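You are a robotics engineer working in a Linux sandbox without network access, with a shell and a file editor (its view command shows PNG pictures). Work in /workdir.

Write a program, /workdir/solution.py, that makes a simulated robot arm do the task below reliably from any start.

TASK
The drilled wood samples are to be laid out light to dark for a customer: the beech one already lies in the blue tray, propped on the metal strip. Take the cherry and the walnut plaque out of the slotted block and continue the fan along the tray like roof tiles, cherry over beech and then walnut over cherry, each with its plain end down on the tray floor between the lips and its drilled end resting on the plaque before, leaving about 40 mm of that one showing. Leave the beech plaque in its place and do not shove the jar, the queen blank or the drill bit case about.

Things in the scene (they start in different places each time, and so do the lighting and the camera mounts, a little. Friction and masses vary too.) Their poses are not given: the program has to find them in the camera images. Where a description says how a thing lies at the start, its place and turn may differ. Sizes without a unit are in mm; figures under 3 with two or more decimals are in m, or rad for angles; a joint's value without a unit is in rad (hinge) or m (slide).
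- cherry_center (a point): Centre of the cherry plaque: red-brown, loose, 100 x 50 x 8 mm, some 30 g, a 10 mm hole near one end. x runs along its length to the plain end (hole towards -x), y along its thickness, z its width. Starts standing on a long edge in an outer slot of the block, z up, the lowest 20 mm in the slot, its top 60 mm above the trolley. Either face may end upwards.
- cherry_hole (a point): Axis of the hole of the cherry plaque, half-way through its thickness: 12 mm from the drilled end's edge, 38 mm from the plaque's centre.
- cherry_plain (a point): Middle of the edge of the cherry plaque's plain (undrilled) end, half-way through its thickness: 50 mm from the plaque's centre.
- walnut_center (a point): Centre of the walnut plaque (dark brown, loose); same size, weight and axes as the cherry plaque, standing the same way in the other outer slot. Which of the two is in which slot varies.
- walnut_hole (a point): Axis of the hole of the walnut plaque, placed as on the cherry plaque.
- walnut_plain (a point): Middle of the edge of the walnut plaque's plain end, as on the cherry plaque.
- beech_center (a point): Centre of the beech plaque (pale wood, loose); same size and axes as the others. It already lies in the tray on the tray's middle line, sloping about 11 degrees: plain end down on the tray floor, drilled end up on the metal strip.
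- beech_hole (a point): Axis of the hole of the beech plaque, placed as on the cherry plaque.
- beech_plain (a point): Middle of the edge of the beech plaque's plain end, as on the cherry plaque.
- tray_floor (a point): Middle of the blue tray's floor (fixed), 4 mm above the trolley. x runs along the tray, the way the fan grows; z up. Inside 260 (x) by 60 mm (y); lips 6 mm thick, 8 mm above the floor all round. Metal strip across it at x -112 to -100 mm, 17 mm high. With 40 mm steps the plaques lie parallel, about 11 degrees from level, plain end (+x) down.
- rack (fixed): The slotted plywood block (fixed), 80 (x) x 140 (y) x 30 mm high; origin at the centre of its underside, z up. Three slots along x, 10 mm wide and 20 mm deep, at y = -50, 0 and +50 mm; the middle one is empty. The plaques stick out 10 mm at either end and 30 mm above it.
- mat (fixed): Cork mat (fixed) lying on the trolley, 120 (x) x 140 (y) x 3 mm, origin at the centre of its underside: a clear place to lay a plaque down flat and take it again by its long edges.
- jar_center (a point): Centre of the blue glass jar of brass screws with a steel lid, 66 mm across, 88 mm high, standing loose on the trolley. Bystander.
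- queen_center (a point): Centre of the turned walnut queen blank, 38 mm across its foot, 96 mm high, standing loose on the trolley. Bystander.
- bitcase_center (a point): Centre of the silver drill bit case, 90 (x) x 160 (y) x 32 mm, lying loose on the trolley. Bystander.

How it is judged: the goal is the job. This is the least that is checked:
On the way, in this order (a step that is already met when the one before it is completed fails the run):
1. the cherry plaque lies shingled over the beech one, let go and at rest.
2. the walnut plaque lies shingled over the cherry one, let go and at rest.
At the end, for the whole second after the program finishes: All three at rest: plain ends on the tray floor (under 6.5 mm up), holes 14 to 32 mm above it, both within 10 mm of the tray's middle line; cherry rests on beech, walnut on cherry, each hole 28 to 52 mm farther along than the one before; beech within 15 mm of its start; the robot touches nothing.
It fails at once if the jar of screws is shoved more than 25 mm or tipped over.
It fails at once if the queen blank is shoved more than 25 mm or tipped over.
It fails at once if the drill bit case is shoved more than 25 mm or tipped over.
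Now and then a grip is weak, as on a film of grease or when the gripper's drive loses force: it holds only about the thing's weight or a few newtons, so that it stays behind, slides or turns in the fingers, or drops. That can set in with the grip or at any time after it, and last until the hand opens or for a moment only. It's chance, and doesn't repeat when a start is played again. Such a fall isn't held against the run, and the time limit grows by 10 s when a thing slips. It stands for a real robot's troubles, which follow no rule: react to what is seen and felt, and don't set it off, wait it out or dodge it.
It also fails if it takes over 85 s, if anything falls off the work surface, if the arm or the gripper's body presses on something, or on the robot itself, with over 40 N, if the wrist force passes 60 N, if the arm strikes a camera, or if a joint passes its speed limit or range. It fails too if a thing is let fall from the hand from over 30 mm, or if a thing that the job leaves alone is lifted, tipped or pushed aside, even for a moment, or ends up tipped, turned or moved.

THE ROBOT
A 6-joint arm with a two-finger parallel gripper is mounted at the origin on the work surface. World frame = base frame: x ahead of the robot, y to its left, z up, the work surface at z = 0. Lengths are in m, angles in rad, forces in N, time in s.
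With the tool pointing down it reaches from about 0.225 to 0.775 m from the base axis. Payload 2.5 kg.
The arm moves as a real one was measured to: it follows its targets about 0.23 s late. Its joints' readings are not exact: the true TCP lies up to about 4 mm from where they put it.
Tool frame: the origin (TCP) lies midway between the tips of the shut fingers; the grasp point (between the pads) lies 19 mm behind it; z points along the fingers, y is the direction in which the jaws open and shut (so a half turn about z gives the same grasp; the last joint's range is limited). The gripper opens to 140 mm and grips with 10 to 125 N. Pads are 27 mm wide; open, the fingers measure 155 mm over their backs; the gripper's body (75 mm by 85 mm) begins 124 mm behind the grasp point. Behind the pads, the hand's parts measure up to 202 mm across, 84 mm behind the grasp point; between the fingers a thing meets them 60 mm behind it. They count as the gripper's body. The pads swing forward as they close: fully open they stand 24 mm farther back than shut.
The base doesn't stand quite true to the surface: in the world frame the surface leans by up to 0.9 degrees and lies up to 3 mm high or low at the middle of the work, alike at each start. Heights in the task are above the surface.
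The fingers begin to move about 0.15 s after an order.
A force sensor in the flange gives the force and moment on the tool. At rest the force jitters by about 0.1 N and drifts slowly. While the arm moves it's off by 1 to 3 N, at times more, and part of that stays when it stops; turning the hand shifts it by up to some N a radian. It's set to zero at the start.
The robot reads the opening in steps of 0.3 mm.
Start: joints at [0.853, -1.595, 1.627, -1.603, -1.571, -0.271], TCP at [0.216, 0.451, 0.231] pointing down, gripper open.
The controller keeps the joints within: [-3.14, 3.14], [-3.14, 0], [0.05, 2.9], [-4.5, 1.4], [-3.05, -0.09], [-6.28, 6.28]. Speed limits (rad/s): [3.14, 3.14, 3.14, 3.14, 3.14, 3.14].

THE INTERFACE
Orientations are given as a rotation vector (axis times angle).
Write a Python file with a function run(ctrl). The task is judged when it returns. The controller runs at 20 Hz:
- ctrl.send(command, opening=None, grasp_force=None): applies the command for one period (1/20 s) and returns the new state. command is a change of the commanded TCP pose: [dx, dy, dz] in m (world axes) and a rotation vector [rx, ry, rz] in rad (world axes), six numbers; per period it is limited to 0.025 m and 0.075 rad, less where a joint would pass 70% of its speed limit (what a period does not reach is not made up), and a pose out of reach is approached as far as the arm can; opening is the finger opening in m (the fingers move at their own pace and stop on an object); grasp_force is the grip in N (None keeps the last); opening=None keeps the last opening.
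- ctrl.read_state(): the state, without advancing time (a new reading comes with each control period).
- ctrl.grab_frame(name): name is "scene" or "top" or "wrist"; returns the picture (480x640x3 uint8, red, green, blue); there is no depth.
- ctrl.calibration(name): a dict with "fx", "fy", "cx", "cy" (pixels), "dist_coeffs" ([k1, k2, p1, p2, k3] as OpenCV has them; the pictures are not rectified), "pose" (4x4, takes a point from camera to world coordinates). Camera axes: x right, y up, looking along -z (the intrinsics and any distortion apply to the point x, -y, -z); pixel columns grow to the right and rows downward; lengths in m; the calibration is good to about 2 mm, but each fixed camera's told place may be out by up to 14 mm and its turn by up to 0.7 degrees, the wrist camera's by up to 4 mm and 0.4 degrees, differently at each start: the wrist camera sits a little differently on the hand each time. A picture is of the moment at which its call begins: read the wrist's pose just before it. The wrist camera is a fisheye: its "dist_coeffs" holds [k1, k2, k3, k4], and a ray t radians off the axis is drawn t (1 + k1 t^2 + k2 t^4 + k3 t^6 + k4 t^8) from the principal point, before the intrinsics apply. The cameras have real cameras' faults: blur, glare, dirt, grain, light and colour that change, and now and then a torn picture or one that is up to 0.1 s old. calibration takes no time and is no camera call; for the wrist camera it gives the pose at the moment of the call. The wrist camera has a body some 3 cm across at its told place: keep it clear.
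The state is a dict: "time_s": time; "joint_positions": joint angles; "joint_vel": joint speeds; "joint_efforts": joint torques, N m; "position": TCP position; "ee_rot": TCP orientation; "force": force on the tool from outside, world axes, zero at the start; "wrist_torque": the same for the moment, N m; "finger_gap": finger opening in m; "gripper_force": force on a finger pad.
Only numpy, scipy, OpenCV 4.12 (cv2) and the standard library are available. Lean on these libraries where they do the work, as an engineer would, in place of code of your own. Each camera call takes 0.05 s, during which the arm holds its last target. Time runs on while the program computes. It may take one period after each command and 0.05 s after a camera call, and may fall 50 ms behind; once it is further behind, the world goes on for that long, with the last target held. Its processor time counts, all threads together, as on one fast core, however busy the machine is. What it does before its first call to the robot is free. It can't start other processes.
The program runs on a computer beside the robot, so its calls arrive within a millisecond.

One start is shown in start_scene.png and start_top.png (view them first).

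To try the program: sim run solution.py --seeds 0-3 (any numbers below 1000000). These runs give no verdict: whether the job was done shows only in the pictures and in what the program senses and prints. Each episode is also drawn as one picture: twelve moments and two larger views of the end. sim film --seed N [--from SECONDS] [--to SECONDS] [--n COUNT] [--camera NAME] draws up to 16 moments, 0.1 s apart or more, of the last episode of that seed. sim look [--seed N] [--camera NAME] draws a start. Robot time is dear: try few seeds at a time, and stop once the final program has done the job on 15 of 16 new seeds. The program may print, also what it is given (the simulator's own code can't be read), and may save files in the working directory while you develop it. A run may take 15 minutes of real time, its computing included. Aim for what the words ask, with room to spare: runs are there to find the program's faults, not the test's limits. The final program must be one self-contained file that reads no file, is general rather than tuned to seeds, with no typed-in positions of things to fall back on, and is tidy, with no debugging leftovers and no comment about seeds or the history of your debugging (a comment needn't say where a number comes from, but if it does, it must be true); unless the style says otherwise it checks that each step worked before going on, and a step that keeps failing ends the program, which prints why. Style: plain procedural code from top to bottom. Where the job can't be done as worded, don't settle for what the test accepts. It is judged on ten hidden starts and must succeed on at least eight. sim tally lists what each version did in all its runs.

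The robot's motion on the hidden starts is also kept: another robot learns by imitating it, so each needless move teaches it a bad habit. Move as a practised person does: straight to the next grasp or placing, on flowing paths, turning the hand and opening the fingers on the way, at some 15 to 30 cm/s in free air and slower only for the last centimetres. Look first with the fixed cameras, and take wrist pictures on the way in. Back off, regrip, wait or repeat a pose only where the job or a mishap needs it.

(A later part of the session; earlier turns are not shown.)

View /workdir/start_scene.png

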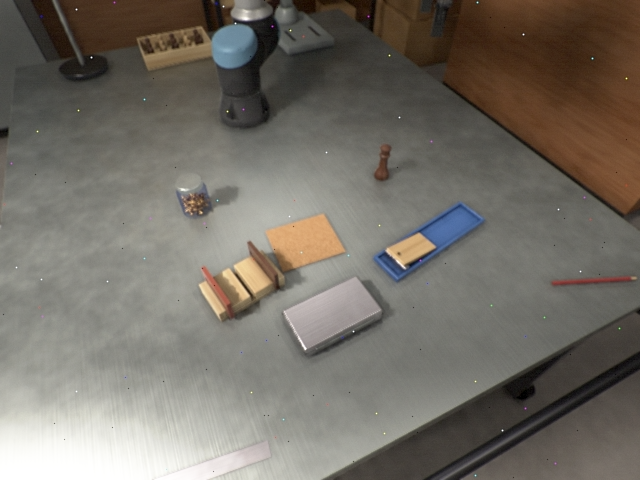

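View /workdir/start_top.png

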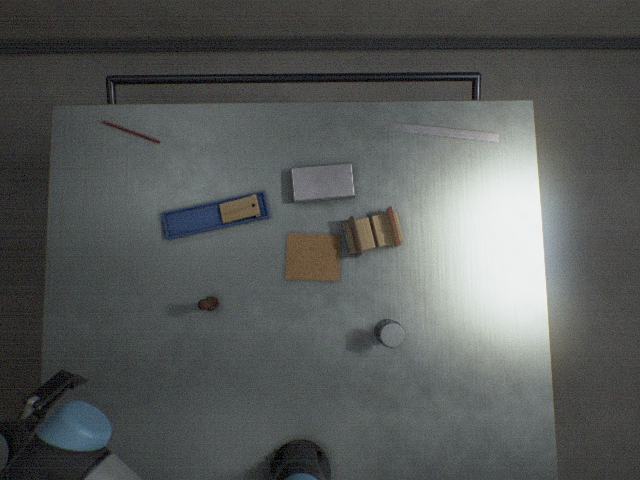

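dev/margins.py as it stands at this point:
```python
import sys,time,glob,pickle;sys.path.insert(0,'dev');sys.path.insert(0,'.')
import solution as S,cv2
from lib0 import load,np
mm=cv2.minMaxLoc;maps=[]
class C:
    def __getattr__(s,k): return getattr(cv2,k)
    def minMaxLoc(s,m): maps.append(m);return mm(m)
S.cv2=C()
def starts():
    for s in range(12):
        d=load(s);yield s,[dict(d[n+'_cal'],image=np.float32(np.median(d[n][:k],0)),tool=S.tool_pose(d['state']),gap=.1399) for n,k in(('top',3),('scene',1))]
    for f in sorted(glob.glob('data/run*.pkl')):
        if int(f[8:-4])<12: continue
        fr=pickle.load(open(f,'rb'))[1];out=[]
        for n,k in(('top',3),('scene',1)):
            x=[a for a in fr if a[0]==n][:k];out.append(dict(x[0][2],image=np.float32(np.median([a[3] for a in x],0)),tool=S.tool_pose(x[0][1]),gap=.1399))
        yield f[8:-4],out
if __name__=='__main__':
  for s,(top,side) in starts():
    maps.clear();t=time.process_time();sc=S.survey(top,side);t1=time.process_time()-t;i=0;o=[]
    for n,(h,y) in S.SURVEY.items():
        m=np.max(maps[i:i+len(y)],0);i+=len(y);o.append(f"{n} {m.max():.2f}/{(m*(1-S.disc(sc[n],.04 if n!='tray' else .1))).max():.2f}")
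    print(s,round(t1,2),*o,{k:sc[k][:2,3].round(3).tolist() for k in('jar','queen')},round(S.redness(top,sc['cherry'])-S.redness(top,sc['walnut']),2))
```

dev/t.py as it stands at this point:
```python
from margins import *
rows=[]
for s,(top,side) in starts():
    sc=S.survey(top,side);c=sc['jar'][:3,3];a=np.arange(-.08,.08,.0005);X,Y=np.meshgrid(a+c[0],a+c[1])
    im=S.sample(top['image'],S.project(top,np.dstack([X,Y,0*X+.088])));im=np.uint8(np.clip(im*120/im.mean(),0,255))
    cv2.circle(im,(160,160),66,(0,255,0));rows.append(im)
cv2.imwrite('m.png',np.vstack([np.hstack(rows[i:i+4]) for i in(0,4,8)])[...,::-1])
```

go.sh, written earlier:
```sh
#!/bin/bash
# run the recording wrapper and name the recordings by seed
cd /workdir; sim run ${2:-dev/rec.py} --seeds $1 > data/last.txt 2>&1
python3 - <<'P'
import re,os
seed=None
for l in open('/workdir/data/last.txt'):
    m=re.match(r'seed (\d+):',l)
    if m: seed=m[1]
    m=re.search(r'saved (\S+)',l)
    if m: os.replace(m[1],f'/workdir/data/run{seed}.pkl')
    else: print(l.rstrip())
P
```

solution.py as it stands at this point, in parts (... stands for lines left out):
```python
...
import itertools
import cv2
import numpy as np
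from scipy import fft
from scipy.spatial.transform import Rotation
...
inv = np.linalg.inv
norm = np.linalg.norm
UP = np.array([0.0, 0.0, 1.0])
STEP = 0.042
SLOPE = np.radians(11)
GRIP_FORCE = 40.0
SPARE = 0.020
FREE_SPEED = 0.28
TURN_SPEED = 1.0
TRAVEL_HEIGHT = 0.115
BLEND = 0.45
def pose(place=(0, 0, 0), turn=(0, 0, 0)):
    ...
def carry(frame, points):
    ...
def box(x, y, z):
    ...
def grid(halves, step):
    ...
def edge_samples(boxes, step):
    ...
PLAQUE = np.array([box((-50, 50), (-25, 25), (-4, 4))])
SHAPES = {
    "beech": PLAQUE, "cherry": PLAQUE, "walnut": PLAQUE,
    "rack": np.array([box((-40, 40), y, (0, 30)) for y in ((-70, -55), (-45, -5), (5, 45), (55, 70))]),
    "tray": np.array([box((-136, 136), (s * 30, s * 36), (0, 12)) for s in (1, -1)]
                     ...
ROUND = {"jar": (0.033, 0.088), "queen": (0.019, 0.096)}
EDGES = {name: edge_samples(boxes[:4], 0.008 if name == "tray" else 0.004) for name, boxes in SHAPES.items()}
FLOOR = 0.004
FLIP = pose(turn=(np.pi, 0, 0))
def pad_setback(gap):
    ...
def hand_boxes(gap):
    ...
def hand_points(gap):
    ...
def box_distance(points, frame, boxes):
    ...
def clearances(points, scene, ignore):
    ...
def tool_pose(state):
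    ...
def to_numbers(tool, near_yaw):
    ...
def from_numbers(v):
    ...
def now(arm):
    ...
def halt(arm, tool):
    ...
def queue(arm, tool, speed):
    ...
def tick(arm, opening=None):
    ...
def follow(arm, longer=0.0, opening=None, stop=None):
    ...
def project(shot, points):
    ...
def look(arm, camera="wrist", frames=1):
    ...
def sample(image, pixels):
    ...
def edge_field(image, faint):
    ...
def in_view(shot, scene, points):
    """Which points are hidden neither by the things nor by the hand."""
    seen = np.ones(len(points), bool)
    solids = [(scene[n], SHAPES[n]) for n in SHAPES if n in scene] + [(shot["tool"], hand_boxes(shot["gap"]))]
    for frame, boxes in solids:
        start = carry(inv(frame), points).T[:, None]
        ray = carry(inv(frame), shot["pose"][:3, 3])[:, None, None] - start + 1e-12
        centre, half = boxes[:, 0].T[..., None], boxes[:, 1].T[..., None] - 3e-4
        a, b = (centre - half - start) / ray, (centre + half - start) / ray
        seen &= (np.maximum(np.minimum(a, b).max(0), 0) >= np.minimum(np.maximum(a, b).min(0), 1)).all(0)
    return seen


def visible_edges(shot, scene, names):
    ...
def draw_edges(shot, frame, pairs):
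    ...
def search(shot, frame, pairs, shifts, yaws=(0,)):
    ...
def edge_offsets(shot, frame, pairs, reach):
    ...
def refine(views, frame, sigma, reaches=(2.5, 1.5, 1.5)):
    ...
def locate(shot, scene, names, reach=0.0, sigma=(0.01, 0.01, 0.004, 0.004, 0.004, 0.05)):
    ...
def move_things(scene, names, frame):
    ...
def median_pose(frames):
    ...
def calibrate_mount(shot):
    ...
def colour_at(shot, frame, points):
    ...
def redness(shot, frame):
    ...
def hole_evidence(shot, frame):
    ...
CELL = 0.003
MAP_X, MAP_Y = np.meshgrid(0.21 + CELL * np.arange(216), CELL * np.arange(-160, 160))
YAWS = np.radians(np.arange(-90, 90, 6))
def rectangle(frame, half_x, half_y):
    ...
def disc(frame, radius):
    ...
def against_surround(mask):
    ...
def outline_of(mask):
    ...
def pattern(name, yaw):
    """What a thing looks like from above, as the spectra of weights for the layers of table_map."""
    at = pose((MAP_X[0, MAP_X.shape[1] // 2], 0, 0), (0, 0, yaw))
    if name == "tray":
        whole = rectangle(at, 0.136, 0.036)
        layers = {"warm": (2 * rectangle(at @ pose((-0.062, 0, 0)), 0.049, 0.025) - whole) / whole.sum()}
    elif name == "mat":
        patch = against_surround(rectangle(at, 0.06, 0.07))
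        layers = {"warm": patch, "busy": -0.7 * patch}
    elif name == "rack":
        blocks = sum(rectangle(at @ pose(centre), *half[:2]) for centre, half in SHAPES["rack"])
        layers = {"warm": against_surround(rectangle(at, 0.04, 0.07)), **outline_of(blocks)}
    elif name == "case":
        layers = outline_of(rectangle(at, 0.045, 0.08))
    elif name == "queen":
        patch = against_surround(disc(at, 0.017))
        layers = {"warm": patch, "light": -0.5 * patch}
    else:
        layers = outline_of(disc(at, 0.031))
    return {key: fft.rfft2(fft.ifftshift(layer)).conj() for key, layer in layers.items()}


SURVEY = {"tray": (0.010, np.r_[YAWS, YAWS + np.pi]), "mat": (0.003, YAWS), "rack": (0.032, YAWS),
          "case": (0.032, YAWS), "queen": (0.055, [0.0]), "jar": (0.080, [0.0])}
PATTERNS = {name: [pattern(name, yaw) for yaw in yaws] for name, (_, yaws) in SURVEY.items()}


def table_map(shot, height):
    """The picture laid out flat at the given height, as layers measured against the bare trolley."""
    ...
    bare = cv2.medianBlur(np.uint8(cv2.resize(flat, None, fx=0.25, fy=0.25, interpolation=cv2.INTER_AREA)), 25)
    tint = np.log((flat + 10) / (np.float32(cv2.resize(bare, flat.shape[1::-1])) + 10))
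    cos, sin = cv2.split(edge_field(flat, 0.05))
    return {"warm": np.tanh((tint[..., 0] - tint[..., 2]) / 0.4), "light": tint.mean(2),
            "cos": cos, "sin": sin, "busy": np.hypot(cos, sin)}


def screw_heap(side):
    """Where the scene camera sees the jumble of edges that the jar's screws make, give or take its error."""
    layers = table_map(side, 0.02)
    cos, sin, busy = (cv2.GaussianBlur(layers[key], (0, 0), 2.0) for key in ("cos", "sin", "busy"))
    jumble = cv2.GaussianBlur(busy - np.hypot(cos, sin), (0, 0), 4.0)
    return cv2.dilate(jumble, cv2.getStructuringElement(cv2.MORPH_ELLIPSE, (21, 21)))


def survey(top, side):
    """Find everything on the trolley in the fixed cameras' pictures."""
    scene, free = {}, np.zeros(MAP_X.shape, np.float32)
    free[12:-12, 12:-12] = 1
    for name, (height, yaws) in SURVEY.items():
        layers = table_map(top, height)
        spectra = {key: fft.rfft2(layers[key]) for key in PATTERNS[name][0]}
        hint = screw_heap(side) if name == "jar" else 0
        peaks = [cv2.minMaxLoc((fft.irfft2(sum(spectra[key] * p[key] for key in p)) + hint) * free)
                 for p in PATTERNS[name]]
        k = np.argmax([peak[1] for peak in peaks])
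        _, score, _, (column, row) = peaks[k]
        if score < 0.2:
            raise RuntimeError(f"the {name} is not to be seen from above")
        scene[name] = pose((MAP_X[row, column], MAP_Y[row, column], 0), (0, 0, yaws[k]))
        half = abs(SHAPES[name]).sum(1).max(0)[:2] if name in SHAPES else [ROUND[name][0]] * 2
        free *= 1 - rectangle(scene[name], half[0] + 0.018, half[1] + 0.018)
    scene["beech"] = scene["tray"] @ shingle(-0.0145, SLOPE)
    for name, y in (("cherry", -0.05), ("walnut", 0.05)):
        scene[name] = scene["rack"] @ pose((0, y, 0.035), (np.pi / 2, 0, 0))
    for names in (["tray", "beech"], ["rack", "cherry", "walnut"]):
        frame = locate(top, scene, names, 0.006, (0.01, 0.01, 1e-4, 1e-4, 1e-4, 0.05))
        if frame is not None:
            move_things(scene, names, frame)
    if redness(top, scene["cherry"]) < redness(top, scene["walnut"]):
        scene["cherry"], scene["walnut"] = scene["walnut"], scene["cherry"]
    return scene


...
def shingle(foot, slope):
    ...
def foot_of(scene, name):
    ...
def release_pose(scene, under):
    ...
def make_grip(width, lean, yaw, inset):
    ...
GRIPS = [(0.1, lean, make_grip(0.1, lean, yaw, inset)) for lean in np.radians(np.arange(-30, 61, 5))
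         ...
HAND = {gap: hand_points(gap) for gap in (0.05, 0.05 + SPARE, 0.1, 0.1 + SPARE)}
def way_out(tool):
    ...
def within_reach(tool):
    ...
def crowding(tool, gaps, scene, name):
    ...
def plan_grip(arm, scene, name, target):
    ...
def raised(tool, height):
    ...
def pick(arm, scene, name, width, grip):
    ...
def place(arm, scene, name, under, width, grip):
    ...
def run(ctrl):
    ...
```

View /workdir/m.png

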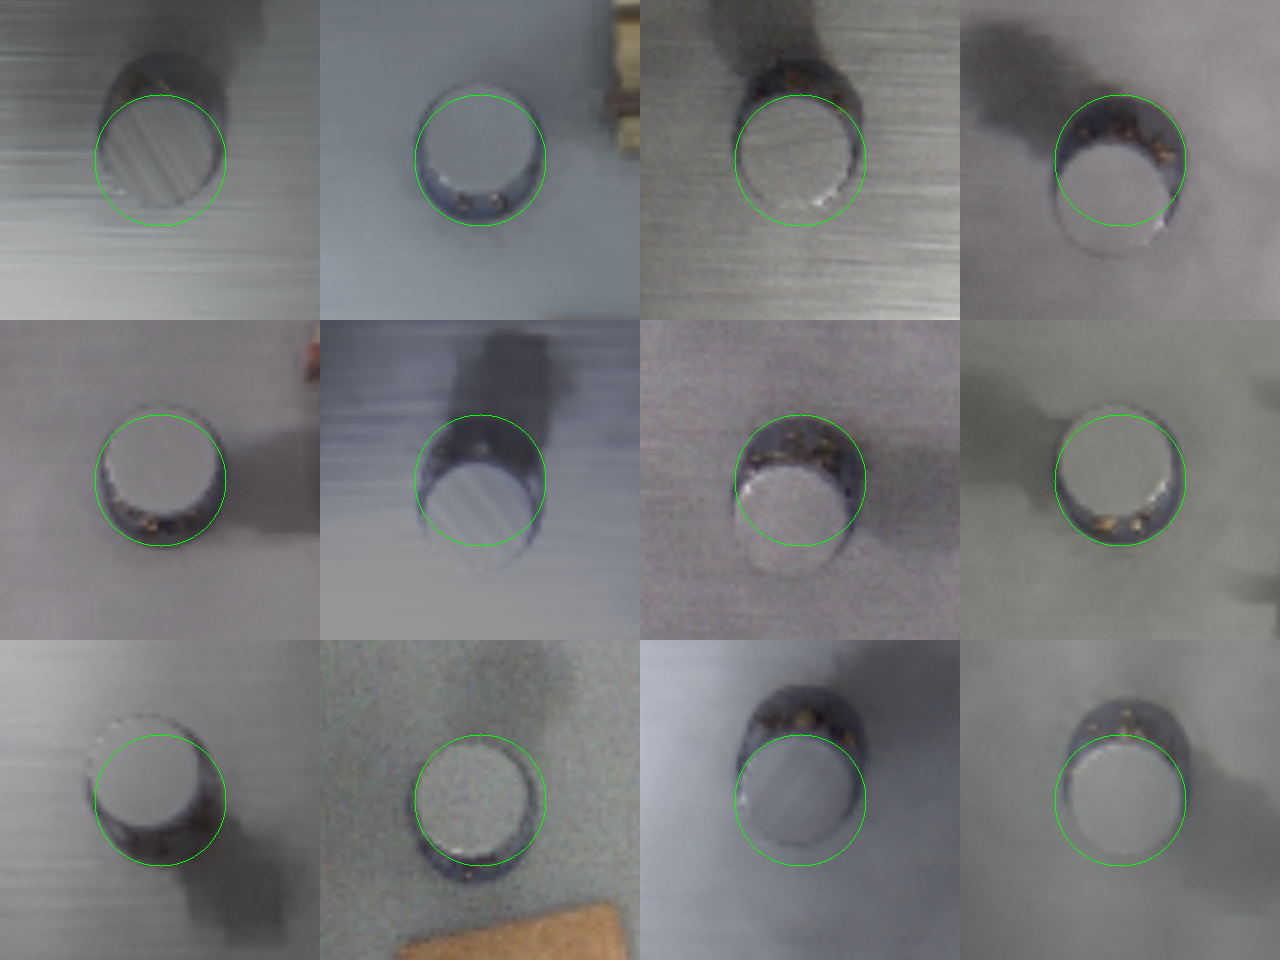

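```bash
cd /workdir; python3 - <<'E'
s=open('solution.py').read()
s=s.replace('''        layers = outline_of(disc(at, 0.031))''','''        layers = outline_of(disc(at, 0.0275 if name == "jar" else 0.033))''')
s=s.replace('"jar": (0.080, [0.0])','"jar": (0.088, [0.0])')
s=s.replace('''def screw_heap(side):
    """Where the scene camera sees the jumble of edges that the jar's screws make, give or take its error."""
''','''def match(layers, patterns):
    """A map of scores for each of the patterns."""
    spectra = {key: fft.rfft2(layers[key]) for key in patterns[0]}
    return (fft.irfft2(sum(spectra[key] * weights[key] for key in weights)) for weights in patterns)


def jar_hint(top, side):
    """Signs of the jar besides its lid: its foot from above, and its jumble of screws from the side."""
    foot, = match(table_map(top, 0.005), [pattern("jar foot", 0.0)])
''')
s=s.replace("    return cv2.dilate(jumble,","    return 0.7 * foot + 1.5 * cv2.dilate(jumble,")
a=s.index('        layers = table_map(top, height)');b=s.index('        k = np.argmax([peak')
s=s[:a]+'''        hint = jar_hint(top, side) if name == "jar" else 0
        peaks = [cv2.minMaxLoc((score + hint) * free) for score in match(table_map(top, height), PATTERNS[name])]
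'''+s[b:]
open('solution.py','w').write(s)
E
python3 dev/margins.py; python3 dev/t.py; dev/go.sh 2-3
```

View /workdir/m.png

```text
0 0.34 tray 0.64/0.47 mat 0.83/0.47 rack 1.26/0.78 case 0.85/0.39 queen 1.04/0.15 jar 1.45/0.94 {'jar': [0.414, 0.231], 'queen': [0.393, -0.222]} 0.33
1 0.34 tray 0.77/0.47 mat 1.11/0.49 rack 1.27/0.75 case 0.76/0.35 queen 0.70/0.31 jar 1.84/0.87 {'jar': [0.447, -0.195], 'queen': [0.396, 0.249]} 0.35
2 0.31 tray 0.65/0.38 mat 1.05/0.47 rack 1.25/0.80 case 0.81/0.38 queen 0.79/0.23 jar 1.53/0.97 {'jar': [0.414, 0.21], 'queen': [0.378, -0.252]} 0.36
3 0.32 tray 0.44/0.27 mat 1.03/0.51 rack 1.28/0.84 case 0.76/0.34 queen 0.69/0.23 jar 1.58/0.83 {'jar': [0.366, 0.252], 'queen': [0.453, -0.279]} 0.31
4 0.32 tray 0.77/0.47 mat 1.03/0.57 rack 1.35/0.72 case 0.81/0.39 queen 0.59/0.32 jar 1.75/0.86 {'jar': [0.426, -0.258], 'queen': [0.42, 0.231]} 0.25
5 0.32 tray 0.70/0.41 mat 1.05/0.46 rack 1.27/0.83 case 0.75/0.37 queen 0.87/0.19 jar 1.36/1.17 {'jar': [0.417, 0.246], 'queen': [0.39, -0.21]} 0.34
6 0.34 tray 0.73/0.46 mat 1.01/0.51 rack 1.29/0.68 case 0.80/0.37 queen 0.85/0.31 jar 1.70/0.95 {'jar': [0.396, 0.258], 'queen': [0.45, -0.219]} 0.29
7 0.35 tray 0.75/0.47 mat 1.09/0.55 rack 1.39/0.74 case 0.75/0.35 queen 0.99/0.27 jar 1.87/1.01 {'jar': [0.399, -0.225], 'queen': [0.435, 0.237]} 0.27
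8 0.33 tray 0.75/0.46 mat 1.09/0.48 rack 1.25/0.78 case 0.81/0.46 queen 0.88/0.27 jar 1.55/1.01 {'jar': [0.348, -0.276], 'queen': [0.42, 0.219]} 0.29
9 0.42 tray 0.69/0.43 mat 1.04/0.48 rack 1.29/0.78 case 0.77/0.37 queen 0.78/0.14 jar 1.94/0.87 {'jar': [0.444, -0.216], 'queen': [0.408, 0.186]} 0.28
10 0.64 tray 0.79/0.48 mat 1.14/0.50 rack 1.27/0.84 case 0.86/0.39 queen 0.83/0.30 jar 1.44/0.74 {'jar': [0.42, 0.279], 'queen': [0.384, -0.234]} 0.32
11 0.46 tray 0.70/0.44 mat 0.97/0.51 rack 1.12/0.57 case 0.71/0.37 queen 0.35/0.24 jar 1.90/1.08 {'jar': [0.414, 0.246], 'queen': [0.363, -0.231]} 0.27
seed 2: ran (1.85 s, 0.2 s of it while the program computed)
  peaks (forces smoothed over 0.04 s; joint_speed as a share of its limit): {'wrist_N': 0.02, 'joint_speed': 0.0}
  printed:
    Traceback (most recent call last):
      File "/workdir/dev/rec.py", line 20, in run
        try: S.run(p)
             ~~~~~^^^
      File "/workdir/solution.py", line 631, in run
        print("mount", arm["mount"][:3, 3], "shift", frame[:3, 3] - scene["tray"][:3, 3], now(arm))
                                                     ~~~~~^^^^^^^
    TypeError: 'NoneType' object is not subscriptable

seed 3: ran (1.75 s, 0.1 s of it while the program computed)
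  peaks (forces smoothed over 0.04 s; joint_speed as a share of its limit): {'wrist_N': 0.02, 'joint_speed': 0.0}
  printed:
    Traceback (most recent call last):
      File "/workdir/dev/rec.py", line 20, in run
        try: S.run(p)
             ~~~~~^^^
      File "/workdir/solution.py", line 631, in run
        print("mount", arm["mount"][:3, 3], "shift", frame[:3, 3] - scene["tray"][:3, 3], now(arm))
                                                     ~~~~~^^^^^^^
    TypeError: 'NoneType' object is not subscriptable

2 run
```

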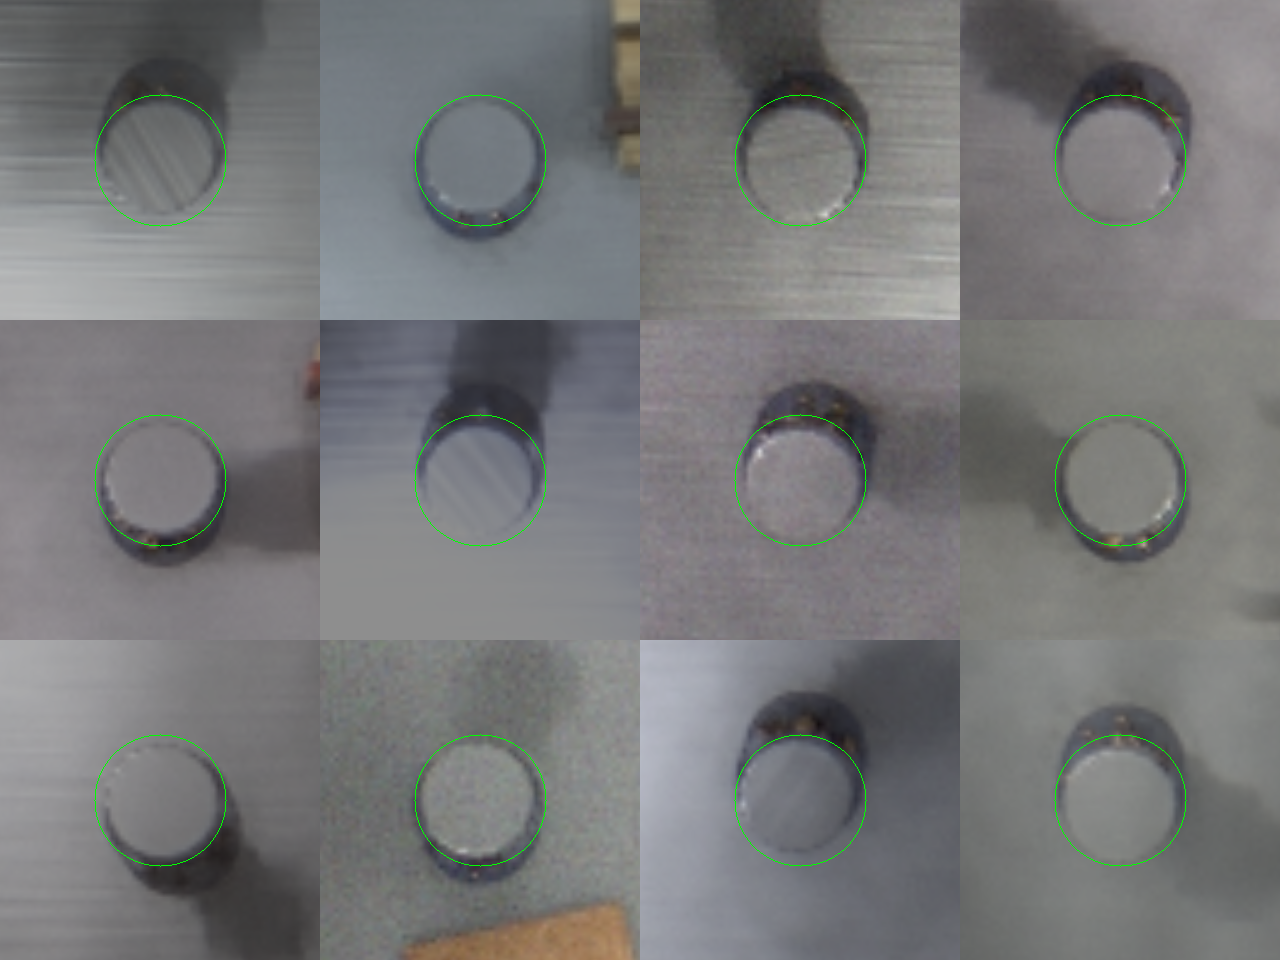

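```bash
cd /workdir; sed -i 's/\[(shot\["tool"\], hand_boxes(shot\["gap"\]))\]/[(shot["tool"], hand_boxes(shot["gap"])[:-1])]/' solution.py; dev/go.sh 2-3
```

```text
seed 2: ran (24.96 s, 0.11 s of it while the program computed)
  peaks (forces smoothed over 0.04 s; joint_speed as a share of its limit): {'wrist_N': 16.37, 'joint_speed': 0.4}
  printed:
     0.41 mount [ 0.0025  0.0001 -0.0009] shift [-0.0095 -0.0094 -0.0002] 0.4083
     0.41 plan cherry 1.0450236594835332 50.0 [-0.     -0.0179 -0.0005]
     3.86 rack None hole [np.float32(-0.1), np.float32(0.02)] red [np.float32(1.5), np.float32(1.41)]
     4.16 rack [ 0.598  -0.268   0.0009] hole [np.float32(0.55), np.float32(0.06)] red [np.float32(1.53), np.float32(1.42)]
     4.51 rack [ 0.5981 -0.2683  0.0014] hole [np.float32(1.59), np.float32(0.27)] red [np.float32(1.61), np.float32(1.35)]
     4.81 rack [ 0.5981 -0.2685  0.0016] hole [np.float32(1.53), np.float32(0.41)] red [np.float32(1.63), np.float32(1.32)]
     4.81 slide [-0.0013 -0.0001 -0.0001]
     9.21 held [ 0.     -0.0001  0.    ] [ 0.0024 -0.0001 -0.0001]
     9.21 tray (array([ 0.607 ,  0.2083, -0.0005]), np.float64(80.1006968627452))
     9.46 held [ 0.0001 -0.0003 -0.0002] [ 0.0048 -0.0003 -0.0003]
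     9.46 tray (array([0.6016, 0.205 , 0.0013]), np.float64(78.16294202809333))
     9.76 held [ 0.0001 -0.0002 -0.    ] [ 0.0036 -0.0004 -0.0003]
     9.76 tray (array([ 0.6034,  0.2098, -0.0001]), np.float64(78.42974945719384))
    10.11 held [ 0.0002 -0.0002 -0.0002] [ 0.0002 -0.0004 -0.0002]
    10.11 tray (array([ 0.6034,  0.2102, -0.001 ]), np.float64(78.06223308845614))
    11.06 touch [ 0.0001 -0.0002  0.0008]
    12.16 laid [0.0275 0.0004 0.0039] [-0.0145 -0.      0.004 ]
    12.16 plan walnut 0.9401389887845585 54.99999999999999 [-0.     -0.0185  0.0009]
    14.56 rack [ 0.5987 -0.2674  0.0003] hole [np.float32(0.09)] red [np.float32(1.46)]
    14.91 rack [ 0.5985 -0.2674  0.0004] hole [np.float32(1.29)] red [np.float32(1.34)]
    15.16 rack [ 0.5987 -0.2678  0.0013] hole [np.float32(1.2)] red [np.float32(1.32)]
    15.51 rack [ 0.5987 -0.2682  0.0015] hole [np.float32(1.37)] red [np.float32(1.35)]
    15.51 slide [ 0.0004  0.     -0.0001]
    19.86 held [-0.      0.0001  0.0002] [-0.0015  0.0002  0.0005]
    19.86 tray None
    20.16 held [0.0001 0.0002 0.0002] [-0.0019  0.0004  0.0009]
    20.16 tray None
    20.46 held [0.     0.0003 0.0003] [-0.0025  0.0005  0.001 ]
    20.46 tray None
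    20.76 held [0.     0.0003 0.0004] [-0.003   0.0006  0.0012]
    20.76 tray (array([ 0.6027,  0.2107, -0.0005]), np.float64(78.00007080433545))
    21.71 touch [-0.     -0.0002  0.0012]
    22.81 laid [ 0.0708 -0.0042  0.0018] [0.0275 0.0004 0.0039]
seed 3: ran (25.37 s, 0.28 s of it while the program computed)
  peaks (forces smoothed over 0.04 s; joint_speed as a share of its limit): {'wrist_N': 21.66, 'joint_speed': 0.43}
  printed:
     0.62 mount [-0.001   0.0009  0.0015] shift [-0.0028  0.0095  0.0022] 0.625
     0.62 plan cherry 1.9613702289037005 54.99999999999999 [-0.     -0.0181  0.0029]
     4.03 rack [ 0.5686 -0.2282  0.0003] hole [np.float32(0.94), np.float32(-0.01)] red [np.float32(1.86), np.float32(1.55)]
     4.33 rack [ 0.5673 -0.228   0.0008] hole [np.float32(1.26), np.float32(0.36)] red [np.float32(1.86), np.float32(1.53)]
     4.58 rack [ 0.5674 -0.2278  0.0008] hole [np.float32(1.28), np.float32(0.38)] red [np.float32(1.88), np.float32(1.53)]
     4.88 rack [ 0.5672 -0.2278  0.0009] hole [np.float32(1.48), np.float32(0.48)] red [np.float32(1.88), np.float32(1.51)]
     4.88 slide [-0.0006 -0.0001 -0.    ]
     9.43 held [0.     0.0002 0.0001] [ 0.0009 -0.      0.0001]
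     9.43 tray (array([0.5916, 0.2512, 0.0021]), np.float64(91.96666391565626))
     9.72 held [-0.0001  0.0001 -0.0001] [ 0.0006 -0.0001 -0.0001]
     9.72 tray (array([0.5926, 0.2518, 0.0015]), np.float64(92.27059699341636))
    10.03 held [-0.0002  0.0002  0.0001] [ 0.0013 -0.0001 -0.0002]
    10.03 tray (array([ 0.5921,  0.2519, -0.0001]), np.float64(91.77160292269163))
    10.38 held [-0.0004  0.0003  0.0001] [ 0.0009 -0.0001 -0.0004]
    10.38 tray (array([ 0.593 ,  0.2521, -0.0013]), np.float64(91.85419199532608))
    11.18 touch [-0.0001 -0.0002  0.005 ]
    12.28 laid [0.028  0.0013 0.0039] [-0.0145  0.      0.004 ]
    12.28 plan walnut 1.3571218965497462 40.00000000000001 [-0.     -0.0164 -0.0015]
    14.93 rack [ 0.5688 -0.2252  0.0004] hole [np.float32(1.18)] red [np.float32(1.45)]
    15.28 rack [ 0.5688 -0.227   0.001 ] hole [np.float32(1.55)] red [np.float32(1.4)]
    15.53 rack [ 0.569  -0.227   0.0013] hole [np.float32(1.73)] red [np.float32(1.41)]
    15.82 rack [ 0.569  -0.2282  0.0014] hole [np.float32(1.92)] red [np.float32(1.41)]
    15.82 slide [ 0.0001 -0.0001  0.    ]
    20.32 held [-0.0001 -0.0004  0.0002] [0.0005 0.0002 0.0005]
    20.32 tray (array([ 0.5976,  0.254 , -0.0019]), np.float64(92.88588298939727))
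    20.62 held [-0.0001 -0.0004  0.0002] [0.0008 0.0004 0.001 ]
    20.62 tray (array([ 0.5958,  0.2526, -0.0018]), np.float64(93.01005153310476))
    20.93 held [-0.0002 -0.0003  0.0004] [0.0014 0.0006 0.0013]
    20.93 tray (array([ 0.597 ,  0.253 , -0.0036]), np.float64(93.3895435065676))
    21.23 held [-0.0002 -0.0004  0.0003] [0.0006 0.0004 0.0009]
    21.23 tray (array([ 0.5975,  0.253 , -0.0036]), np.float64(93.53439006810707))
    22.23 touch [0.0002 0.     0.0021]
    23.27 laid [ 0.0702 -0.001   0.0033] [0.028  0.0013 0.0039]
seed 2 drawn, picture: /workdir/pics/film_20_2.png
seed 3 drawn, picture: /workdir/pics/film_20_3.png
2 run
```

View /workdir/pics/film_20_3.png

```bash
cd /workdir; cat > dev/show.py <<'E'
import sys,pickle;sys.path.insert(0,'/workdir')
import numpy as np,cv2,solution as S
np.set_printoptions(precision=4,suppress=True,linewidth=200)
def show(seed,t0,t1,crop=(215,205,445,325),f=2.75,cols=3,dots=True):
    log,frames,fits=pickle.load(open(f'/workdir/data/run{seed}.pkl','rb'));out=[]
    for i,(n,st,cal,im) in enumerate(frames):
        if n!='wrist' or not t0<=st['time_s']<=t1: continue
        x0,y0,x1,y1=crop;c=im[y0:y1,x0:x1].astype(np.float32);c=np.uint8(np.clip(c*np.clip(120/c.mean(),1,3),0,255))
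        v=cv2.resize(c,None,fx=f,fy=f,interpolation=cv2.INTER_CUBIC);txt=f"{seed} {st['time_s']:.1f}"
        for k,(j,views,f0,(f1,q)) in enumerate([x for x in fits if x[0]==i]):
            sh,pairs=views[-1];txt+=f' {q:.2f}'
            if dots:
              for u in S.project(sh,S.carry(f1,pairs[:,0])): cv2.circle(v,np.int32(((u-[x0,y0]+.5)*f-.5)*16),12,[(0,255,0),(255,255,0),(255,0,255)][k%3],-1,cv2.LINE_AA,4)
        cv2.putText(v,txt,(4,16),0,.55,(255,0,0),2);out.append(v)
    return out
def sheet(out,cols=3,name='/workdir/m.png'):
    while len(out)%cols: out.append(out[0]*0)
    cv2.imwrite(name,np.vstack([np.hstack(out[i:i+cols]) for i in range(0,len(out),cols)])[...,::-1])
if __name__=='__main__':
    a=sys.argv[1:];sheet(sum((show(a[i],float(a[i+1]),float(a[i+2])) for i in range(0,len(a),3)),[]))
E
python3 dev/show.py 2 3 4 2 9 12.5 2 19 24 3 20 24
python3 - <<'E'
import pickle,numpy as np
np.set_printoptions(precision=4,suppress=True,linewidth=200)
log=pickle.load(open('data/run3.pkl','rb'))[0]
for c,o,s in log:
    if 5<s['time_s']<7 or 10.3<s['time_s']<12: print(round(s['time_s'],2),o,s['position'],round(s['finger_gap'],4),s['force'].round(1),round(s['gripper_force'],1))
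E
```

View /workdir/m.png

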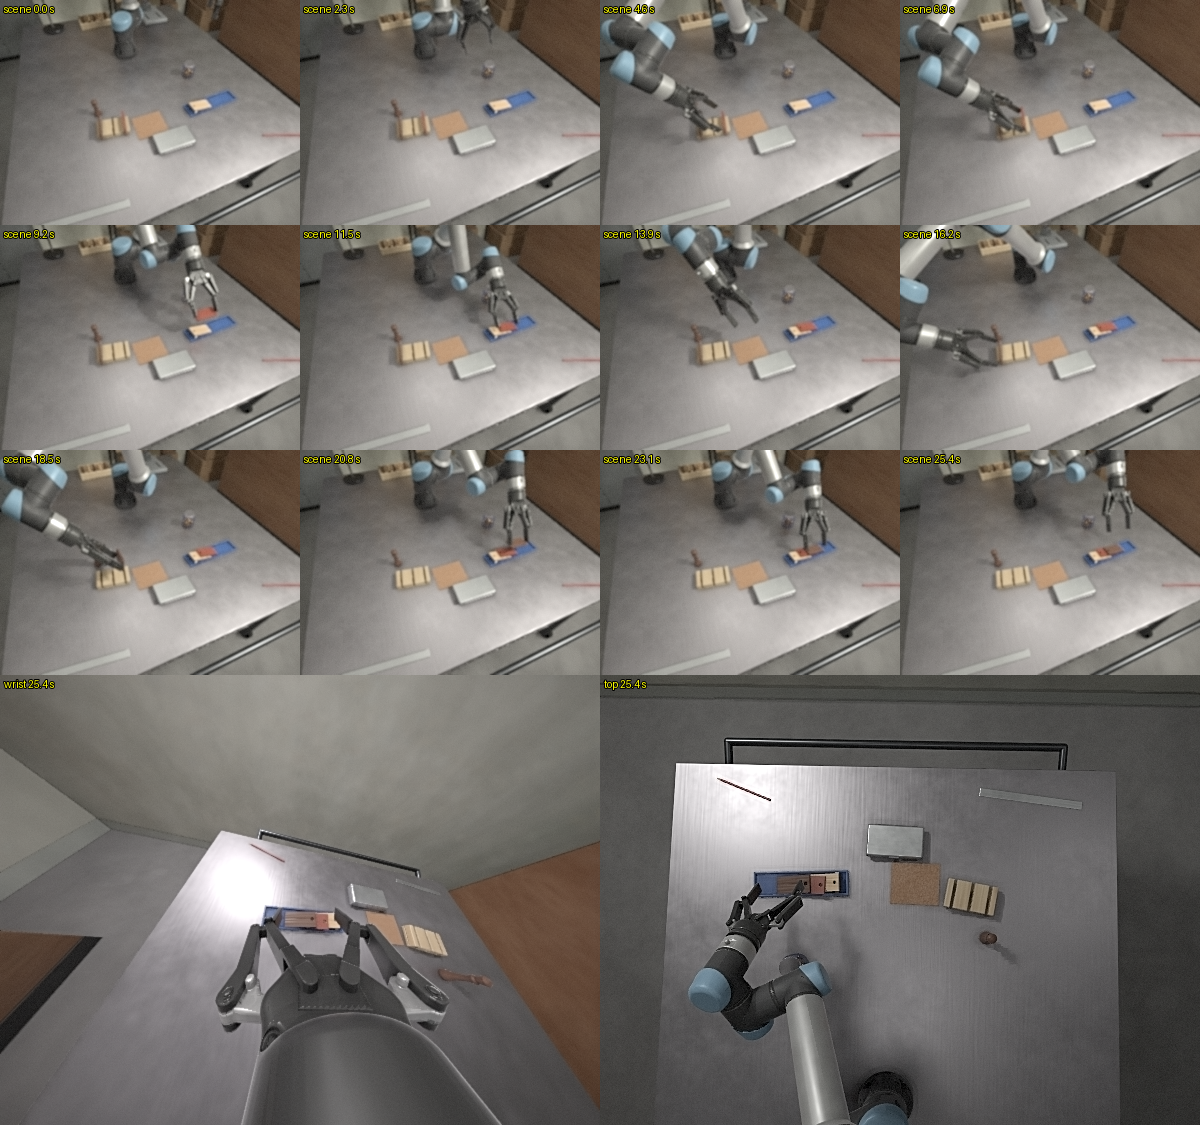

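```text
5.03 None [ 0.5743 -0.1864  0.0414] 0.1199 [-0.7 -2.8 -1.8] 0.0
5.08 None [ 0.5743 -0.1859  0.0391] 0.1199 [ 0.2 -3.1 -1.4] 0.0
5.12 None [ 0.5744 -0.1855  0.0369] 0.1199 [-1.1 -2.7 -1.5] 0.0
5.17 None [ 0.5744 -0.185   0.0348] 0.1199 [-1.5 -2.7 -2.6] 0.0
5.22 None [ 0.5744 -0.1846  0.0327] 0.1199 [-1.7 -2.8 -2. ] 0.0
5.28 None [ 0.5744 -0.1841  0.0307] 0.1199 [-1.9 -2.1 -2. ] 0.0
5.33 None [ 0.5744 -0.1837  0.0287] 0.1199 [-1.3 -3.  -1.1] 0.0
5.38 None [ 0.5744 -0.1833  0.0268] 0.1199 [-1.4 -2.9 -1.7] 0.0
5.42 None [ 0.5744 -0.1829  0.025 ] 0.1199 [-1.6 -2.4 -1.4] 0.0
5.47 None [ 0.5744 -0.1825  0.0233] 0.1199 [-1.5 -2.4 -1.7] 0.0
5.53 None [ 0.5743 -0.1822  0.0219] 0.1199 [-1.  -2.2 -2.2] 0.0
5.58 None [ 0.5743 -0.1819  0.0207] 0.1199 [-1.1 -2.2 -1.4] 0.0
5.62 None [ 0.5743 -0.1817  0.0198] 0.1199 [-1.1 -2.6 -1.8] 0.0
5.67 None [ 0.5743 -0.1816  0.0191] 0.1199 [-0.9 -2.7 -1.2] 0.0
5.72 0.08 [ 0.5743 -0.1814  0.0186] 0.1199 [-0.8 -2.8 -0.8] 0.0
5.78 0.08 [ 0.5743 -0.1814  0.0183] 0.1199 [-0.6 -2.7 -1.3] 0.0
5.83 0.08 [ 0.5743 -0.1813  0.0181] 0.1199 [-0.6 -2.4 -1.2] 0.0
5.88 0.08 [ 0.5743 -0.1813  0.018 ] 0.11 [-0.8 -2.3 -1.8] 0.0
5.92 0.08 [ 0.5743 -0.1813  0.0179] 0.0981 [-5.  -2.9 23.2] 25.4
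5.97 0.08 [ 0.5745 -0.1814  0.0184] 0.097 [-2.4 -3.7  6.8] 41.6
6.03 0.08 [ 0.5745 -0.1814  0.0184] 0.097 [-2.7 -3.7  7.8] 41.7
6.08 0.08 [ 0.5745 -0.1814  0.0184] 0.097 [-2.8 -3.7  8. ] 41.7
6.12 0.08 [ 0.5745 -0.1814  0.0184] 0.097 [-2.8 -3.5  7.9] 41.7
6.17 0.08 [ 0.5745 -0.1814  0.0184] 0.097 [-2.8 -3.6  8.2] 41.7
6.22 0.08 [ 0.5745 -0.1814  0.0184] 0.097 [-2.9 -3.6  8.2] 41.7
6.28 None [ 0.5745 -0.1814  0.0184] 0.097 [-2.8 -3.8  8. ] 41.7
6.33 None [ 0.5745 -0.1814  0.0184] 0.097 [-2.8 -3.5  8.2] 41.7
6.38 None [ 0.5745 -0.1814  0.0184] 0.097 [-2.7 -3.4  7.2] 41.7
6.42 None [ 0.5745 -0.1814  0.0184] 0.097 [-1.9 -3.4  5.2] 41.7
6.47 None [ 0.5745 -0.1814  0.0186] 0.0967 [-0.6 -2.8  0. ] 42.8
6.53 None [ 0.5743 -0.1813  0.0189] 0.0967 [-1.7 -2.1 -1.9] 43.1
6.58 None [ 0.5742 -0.1812  0.0199] 0.0967 [-1.4 -1.9 -1.7] 43.1
6.62 None [ 0.5742 -0.1812  0.0217] 0.0967 [-1.3 -1.2 -1.7] 43.1
6.67 None [ 0.5742 -0.1812  0.0241] 0.0967 [-1.8 -2.2 -1.9] 43.1
6.72 None [ 0.5742 -0.1812  0.0272] 0.0967 [-1.2 -1.9 -2.8] 43.1
6.78 None [ 0.5742 -0.1812  0.0309] 0.0967 [-1.4 -2.3 -2.2] 43.1
6.83 None [ 0.5742 -0.1813  0.0353] 0.0967 [-2.2 -2.9 -3.3] 43.1
6.88 None [ 0.5743 -0.1813  0.0403] 0.0967 [-1.5 -2.5 -2.8] 43.1
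6.92 None [ 0.5743 -0.1813  0.046 ] 0.0967 [-1.8 -2.5 -2.9] 43.1
6.97 None [ 0.5744 -0.1812  0.0524] 0.0967 [-1.2 -2.6 -1.9] 43.1
10.32 None [0.6111 0.2327 0.0499] 0.0967 [-1.1 -1.7 -0.3] 43.2
10.43 None [0.611  0.2325 0.0452] 0.0967 [-1.5 -1.6 -0.5] 43.2
10.47 None [0.611  0.2325 0.0434] 0.0967 [-1.  -2.2  0.1] 43.2
10.53 None [0.611  0.2325 0.0414] 0.0967 [-0.5 -1.1  0.2] 43.2
10.57 None [0.611  0.2326 0.0395] 0.0967 [-0.8 -1.1 -0.1] 43.2
10.62 None [0.6111 0.2326 0.0376] 0.0967 [-0.2 -2.2 -0.7] 43.2
10.68 None [0.6111 0.2326 0.036 ] 0.0967 [-0.6 -1.9 -0.8] 43.2
10.72 None [0.6111 0.2326 0.0345] 0.0967 [ 0.3 -1.8 -0.7] 43.2
10.78 None [0.6111 0.2326 0.0332] 0.0967 [-0.5 -1.6 -0.3] 43.2
10.82 None [0.6111 0.2327 0.032 ] 0.0967 [-1.  -1.1  0.6] 43.2
10.88 None [0.6111 0.2327 0.0309] 0.0967 [-0.2 -1.8  0.5] 43.2
10.93 None [0.6111 0.2327 0.03  ] 0.0967 [-0.8 -1.2  0.8] 43.2
10.97 None [0.6111 0.2327 0.0291] 0.0967 [-0.1 -1.3 -0.1] 43.2
11.03 None [0.6112 0.2327 0.0283] 0.0967 [-0.1 -1.8  0.3] 43.2
11.07 None [0.6112 0.2327 0.0276] 0.0967 [ 0.  -1.8  1.1] 43.3
11.12 None [0.6113 0.2327 0.027 ] 0.0967 [ 0.1 -1.7  2.6] 43.5
11.18 None [0.6114 0.2327 0.0264] 0.0967 [-0.3 -2.3  3.8] 43.7
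11.22 0.114 [0.6115 0.2327 0.0257] 0.0967 [ 0.  -1.4 -0.1] 43.4
11.28 0.114 [0.6115 0.2327 0.025 ] 0.0967 [ 5.8 -0.9 -1.6] 44.4
11.32 0.114 [0.6116 0.2327 0.0252] 0.0967 [ 6.6 -1.1 -1.7] 44.5
11.38 0.114 [0.6116 0.2327 0.0254] 0.1066 [-0.9 -1.4  0.2] 0.0
11.43 0.114 [0.6114 0.2327 0.0255] 0.1136 [-0.8 -1.4 -0.1] 0.0
11.47 0.114 [0.6114 0.2327 0.0258] 0.1141 [-1.  -1.2 -0.5] 0.0
11.53 0.114 [0.6114 0.2327 0.026 ] 0.1141 [-0.7 -1.3 -0.4] 0.0
11.57 None [0.6114 0.2327 0.0261] 0.1141 [-1.1 -1.2 -0.2] 0.0
11.62 None [0.6114 0.2327 0.0262] 0.1141 [-0.9 -1.  -0.3] 0.0
11.68 None [0.6114 0.2327 0.0263] 0.1141 [-1.  -1.5 -0.2] 0.0
11.72 None [0.6114 0.2327 0.0264] 0.1141 [-0.9 -1.3 -0.1] 0.0
11.78 None [0.6113 0.2328 0.0266] 0.1141 [-0.8 -1.6 -0.3] 0.0
11.82 None [0.6111 0.2328 0.0271] 0.1141 [-0.7 -1.7 -0.6] 0.0
11.88 None [0.6108 0.2328 0.028 ] 0.1141 [-0.  -1.6 -0.5] 0.0
11.93 None [0.6104 0.2328 0.0294] 0.1141 [ 0.3 -0.8 -0.3] 0.0
11.97 None [0.6097 0.2329 0.0313] 0.1141 [-0.  -1.7 -0.8] 0.0
```

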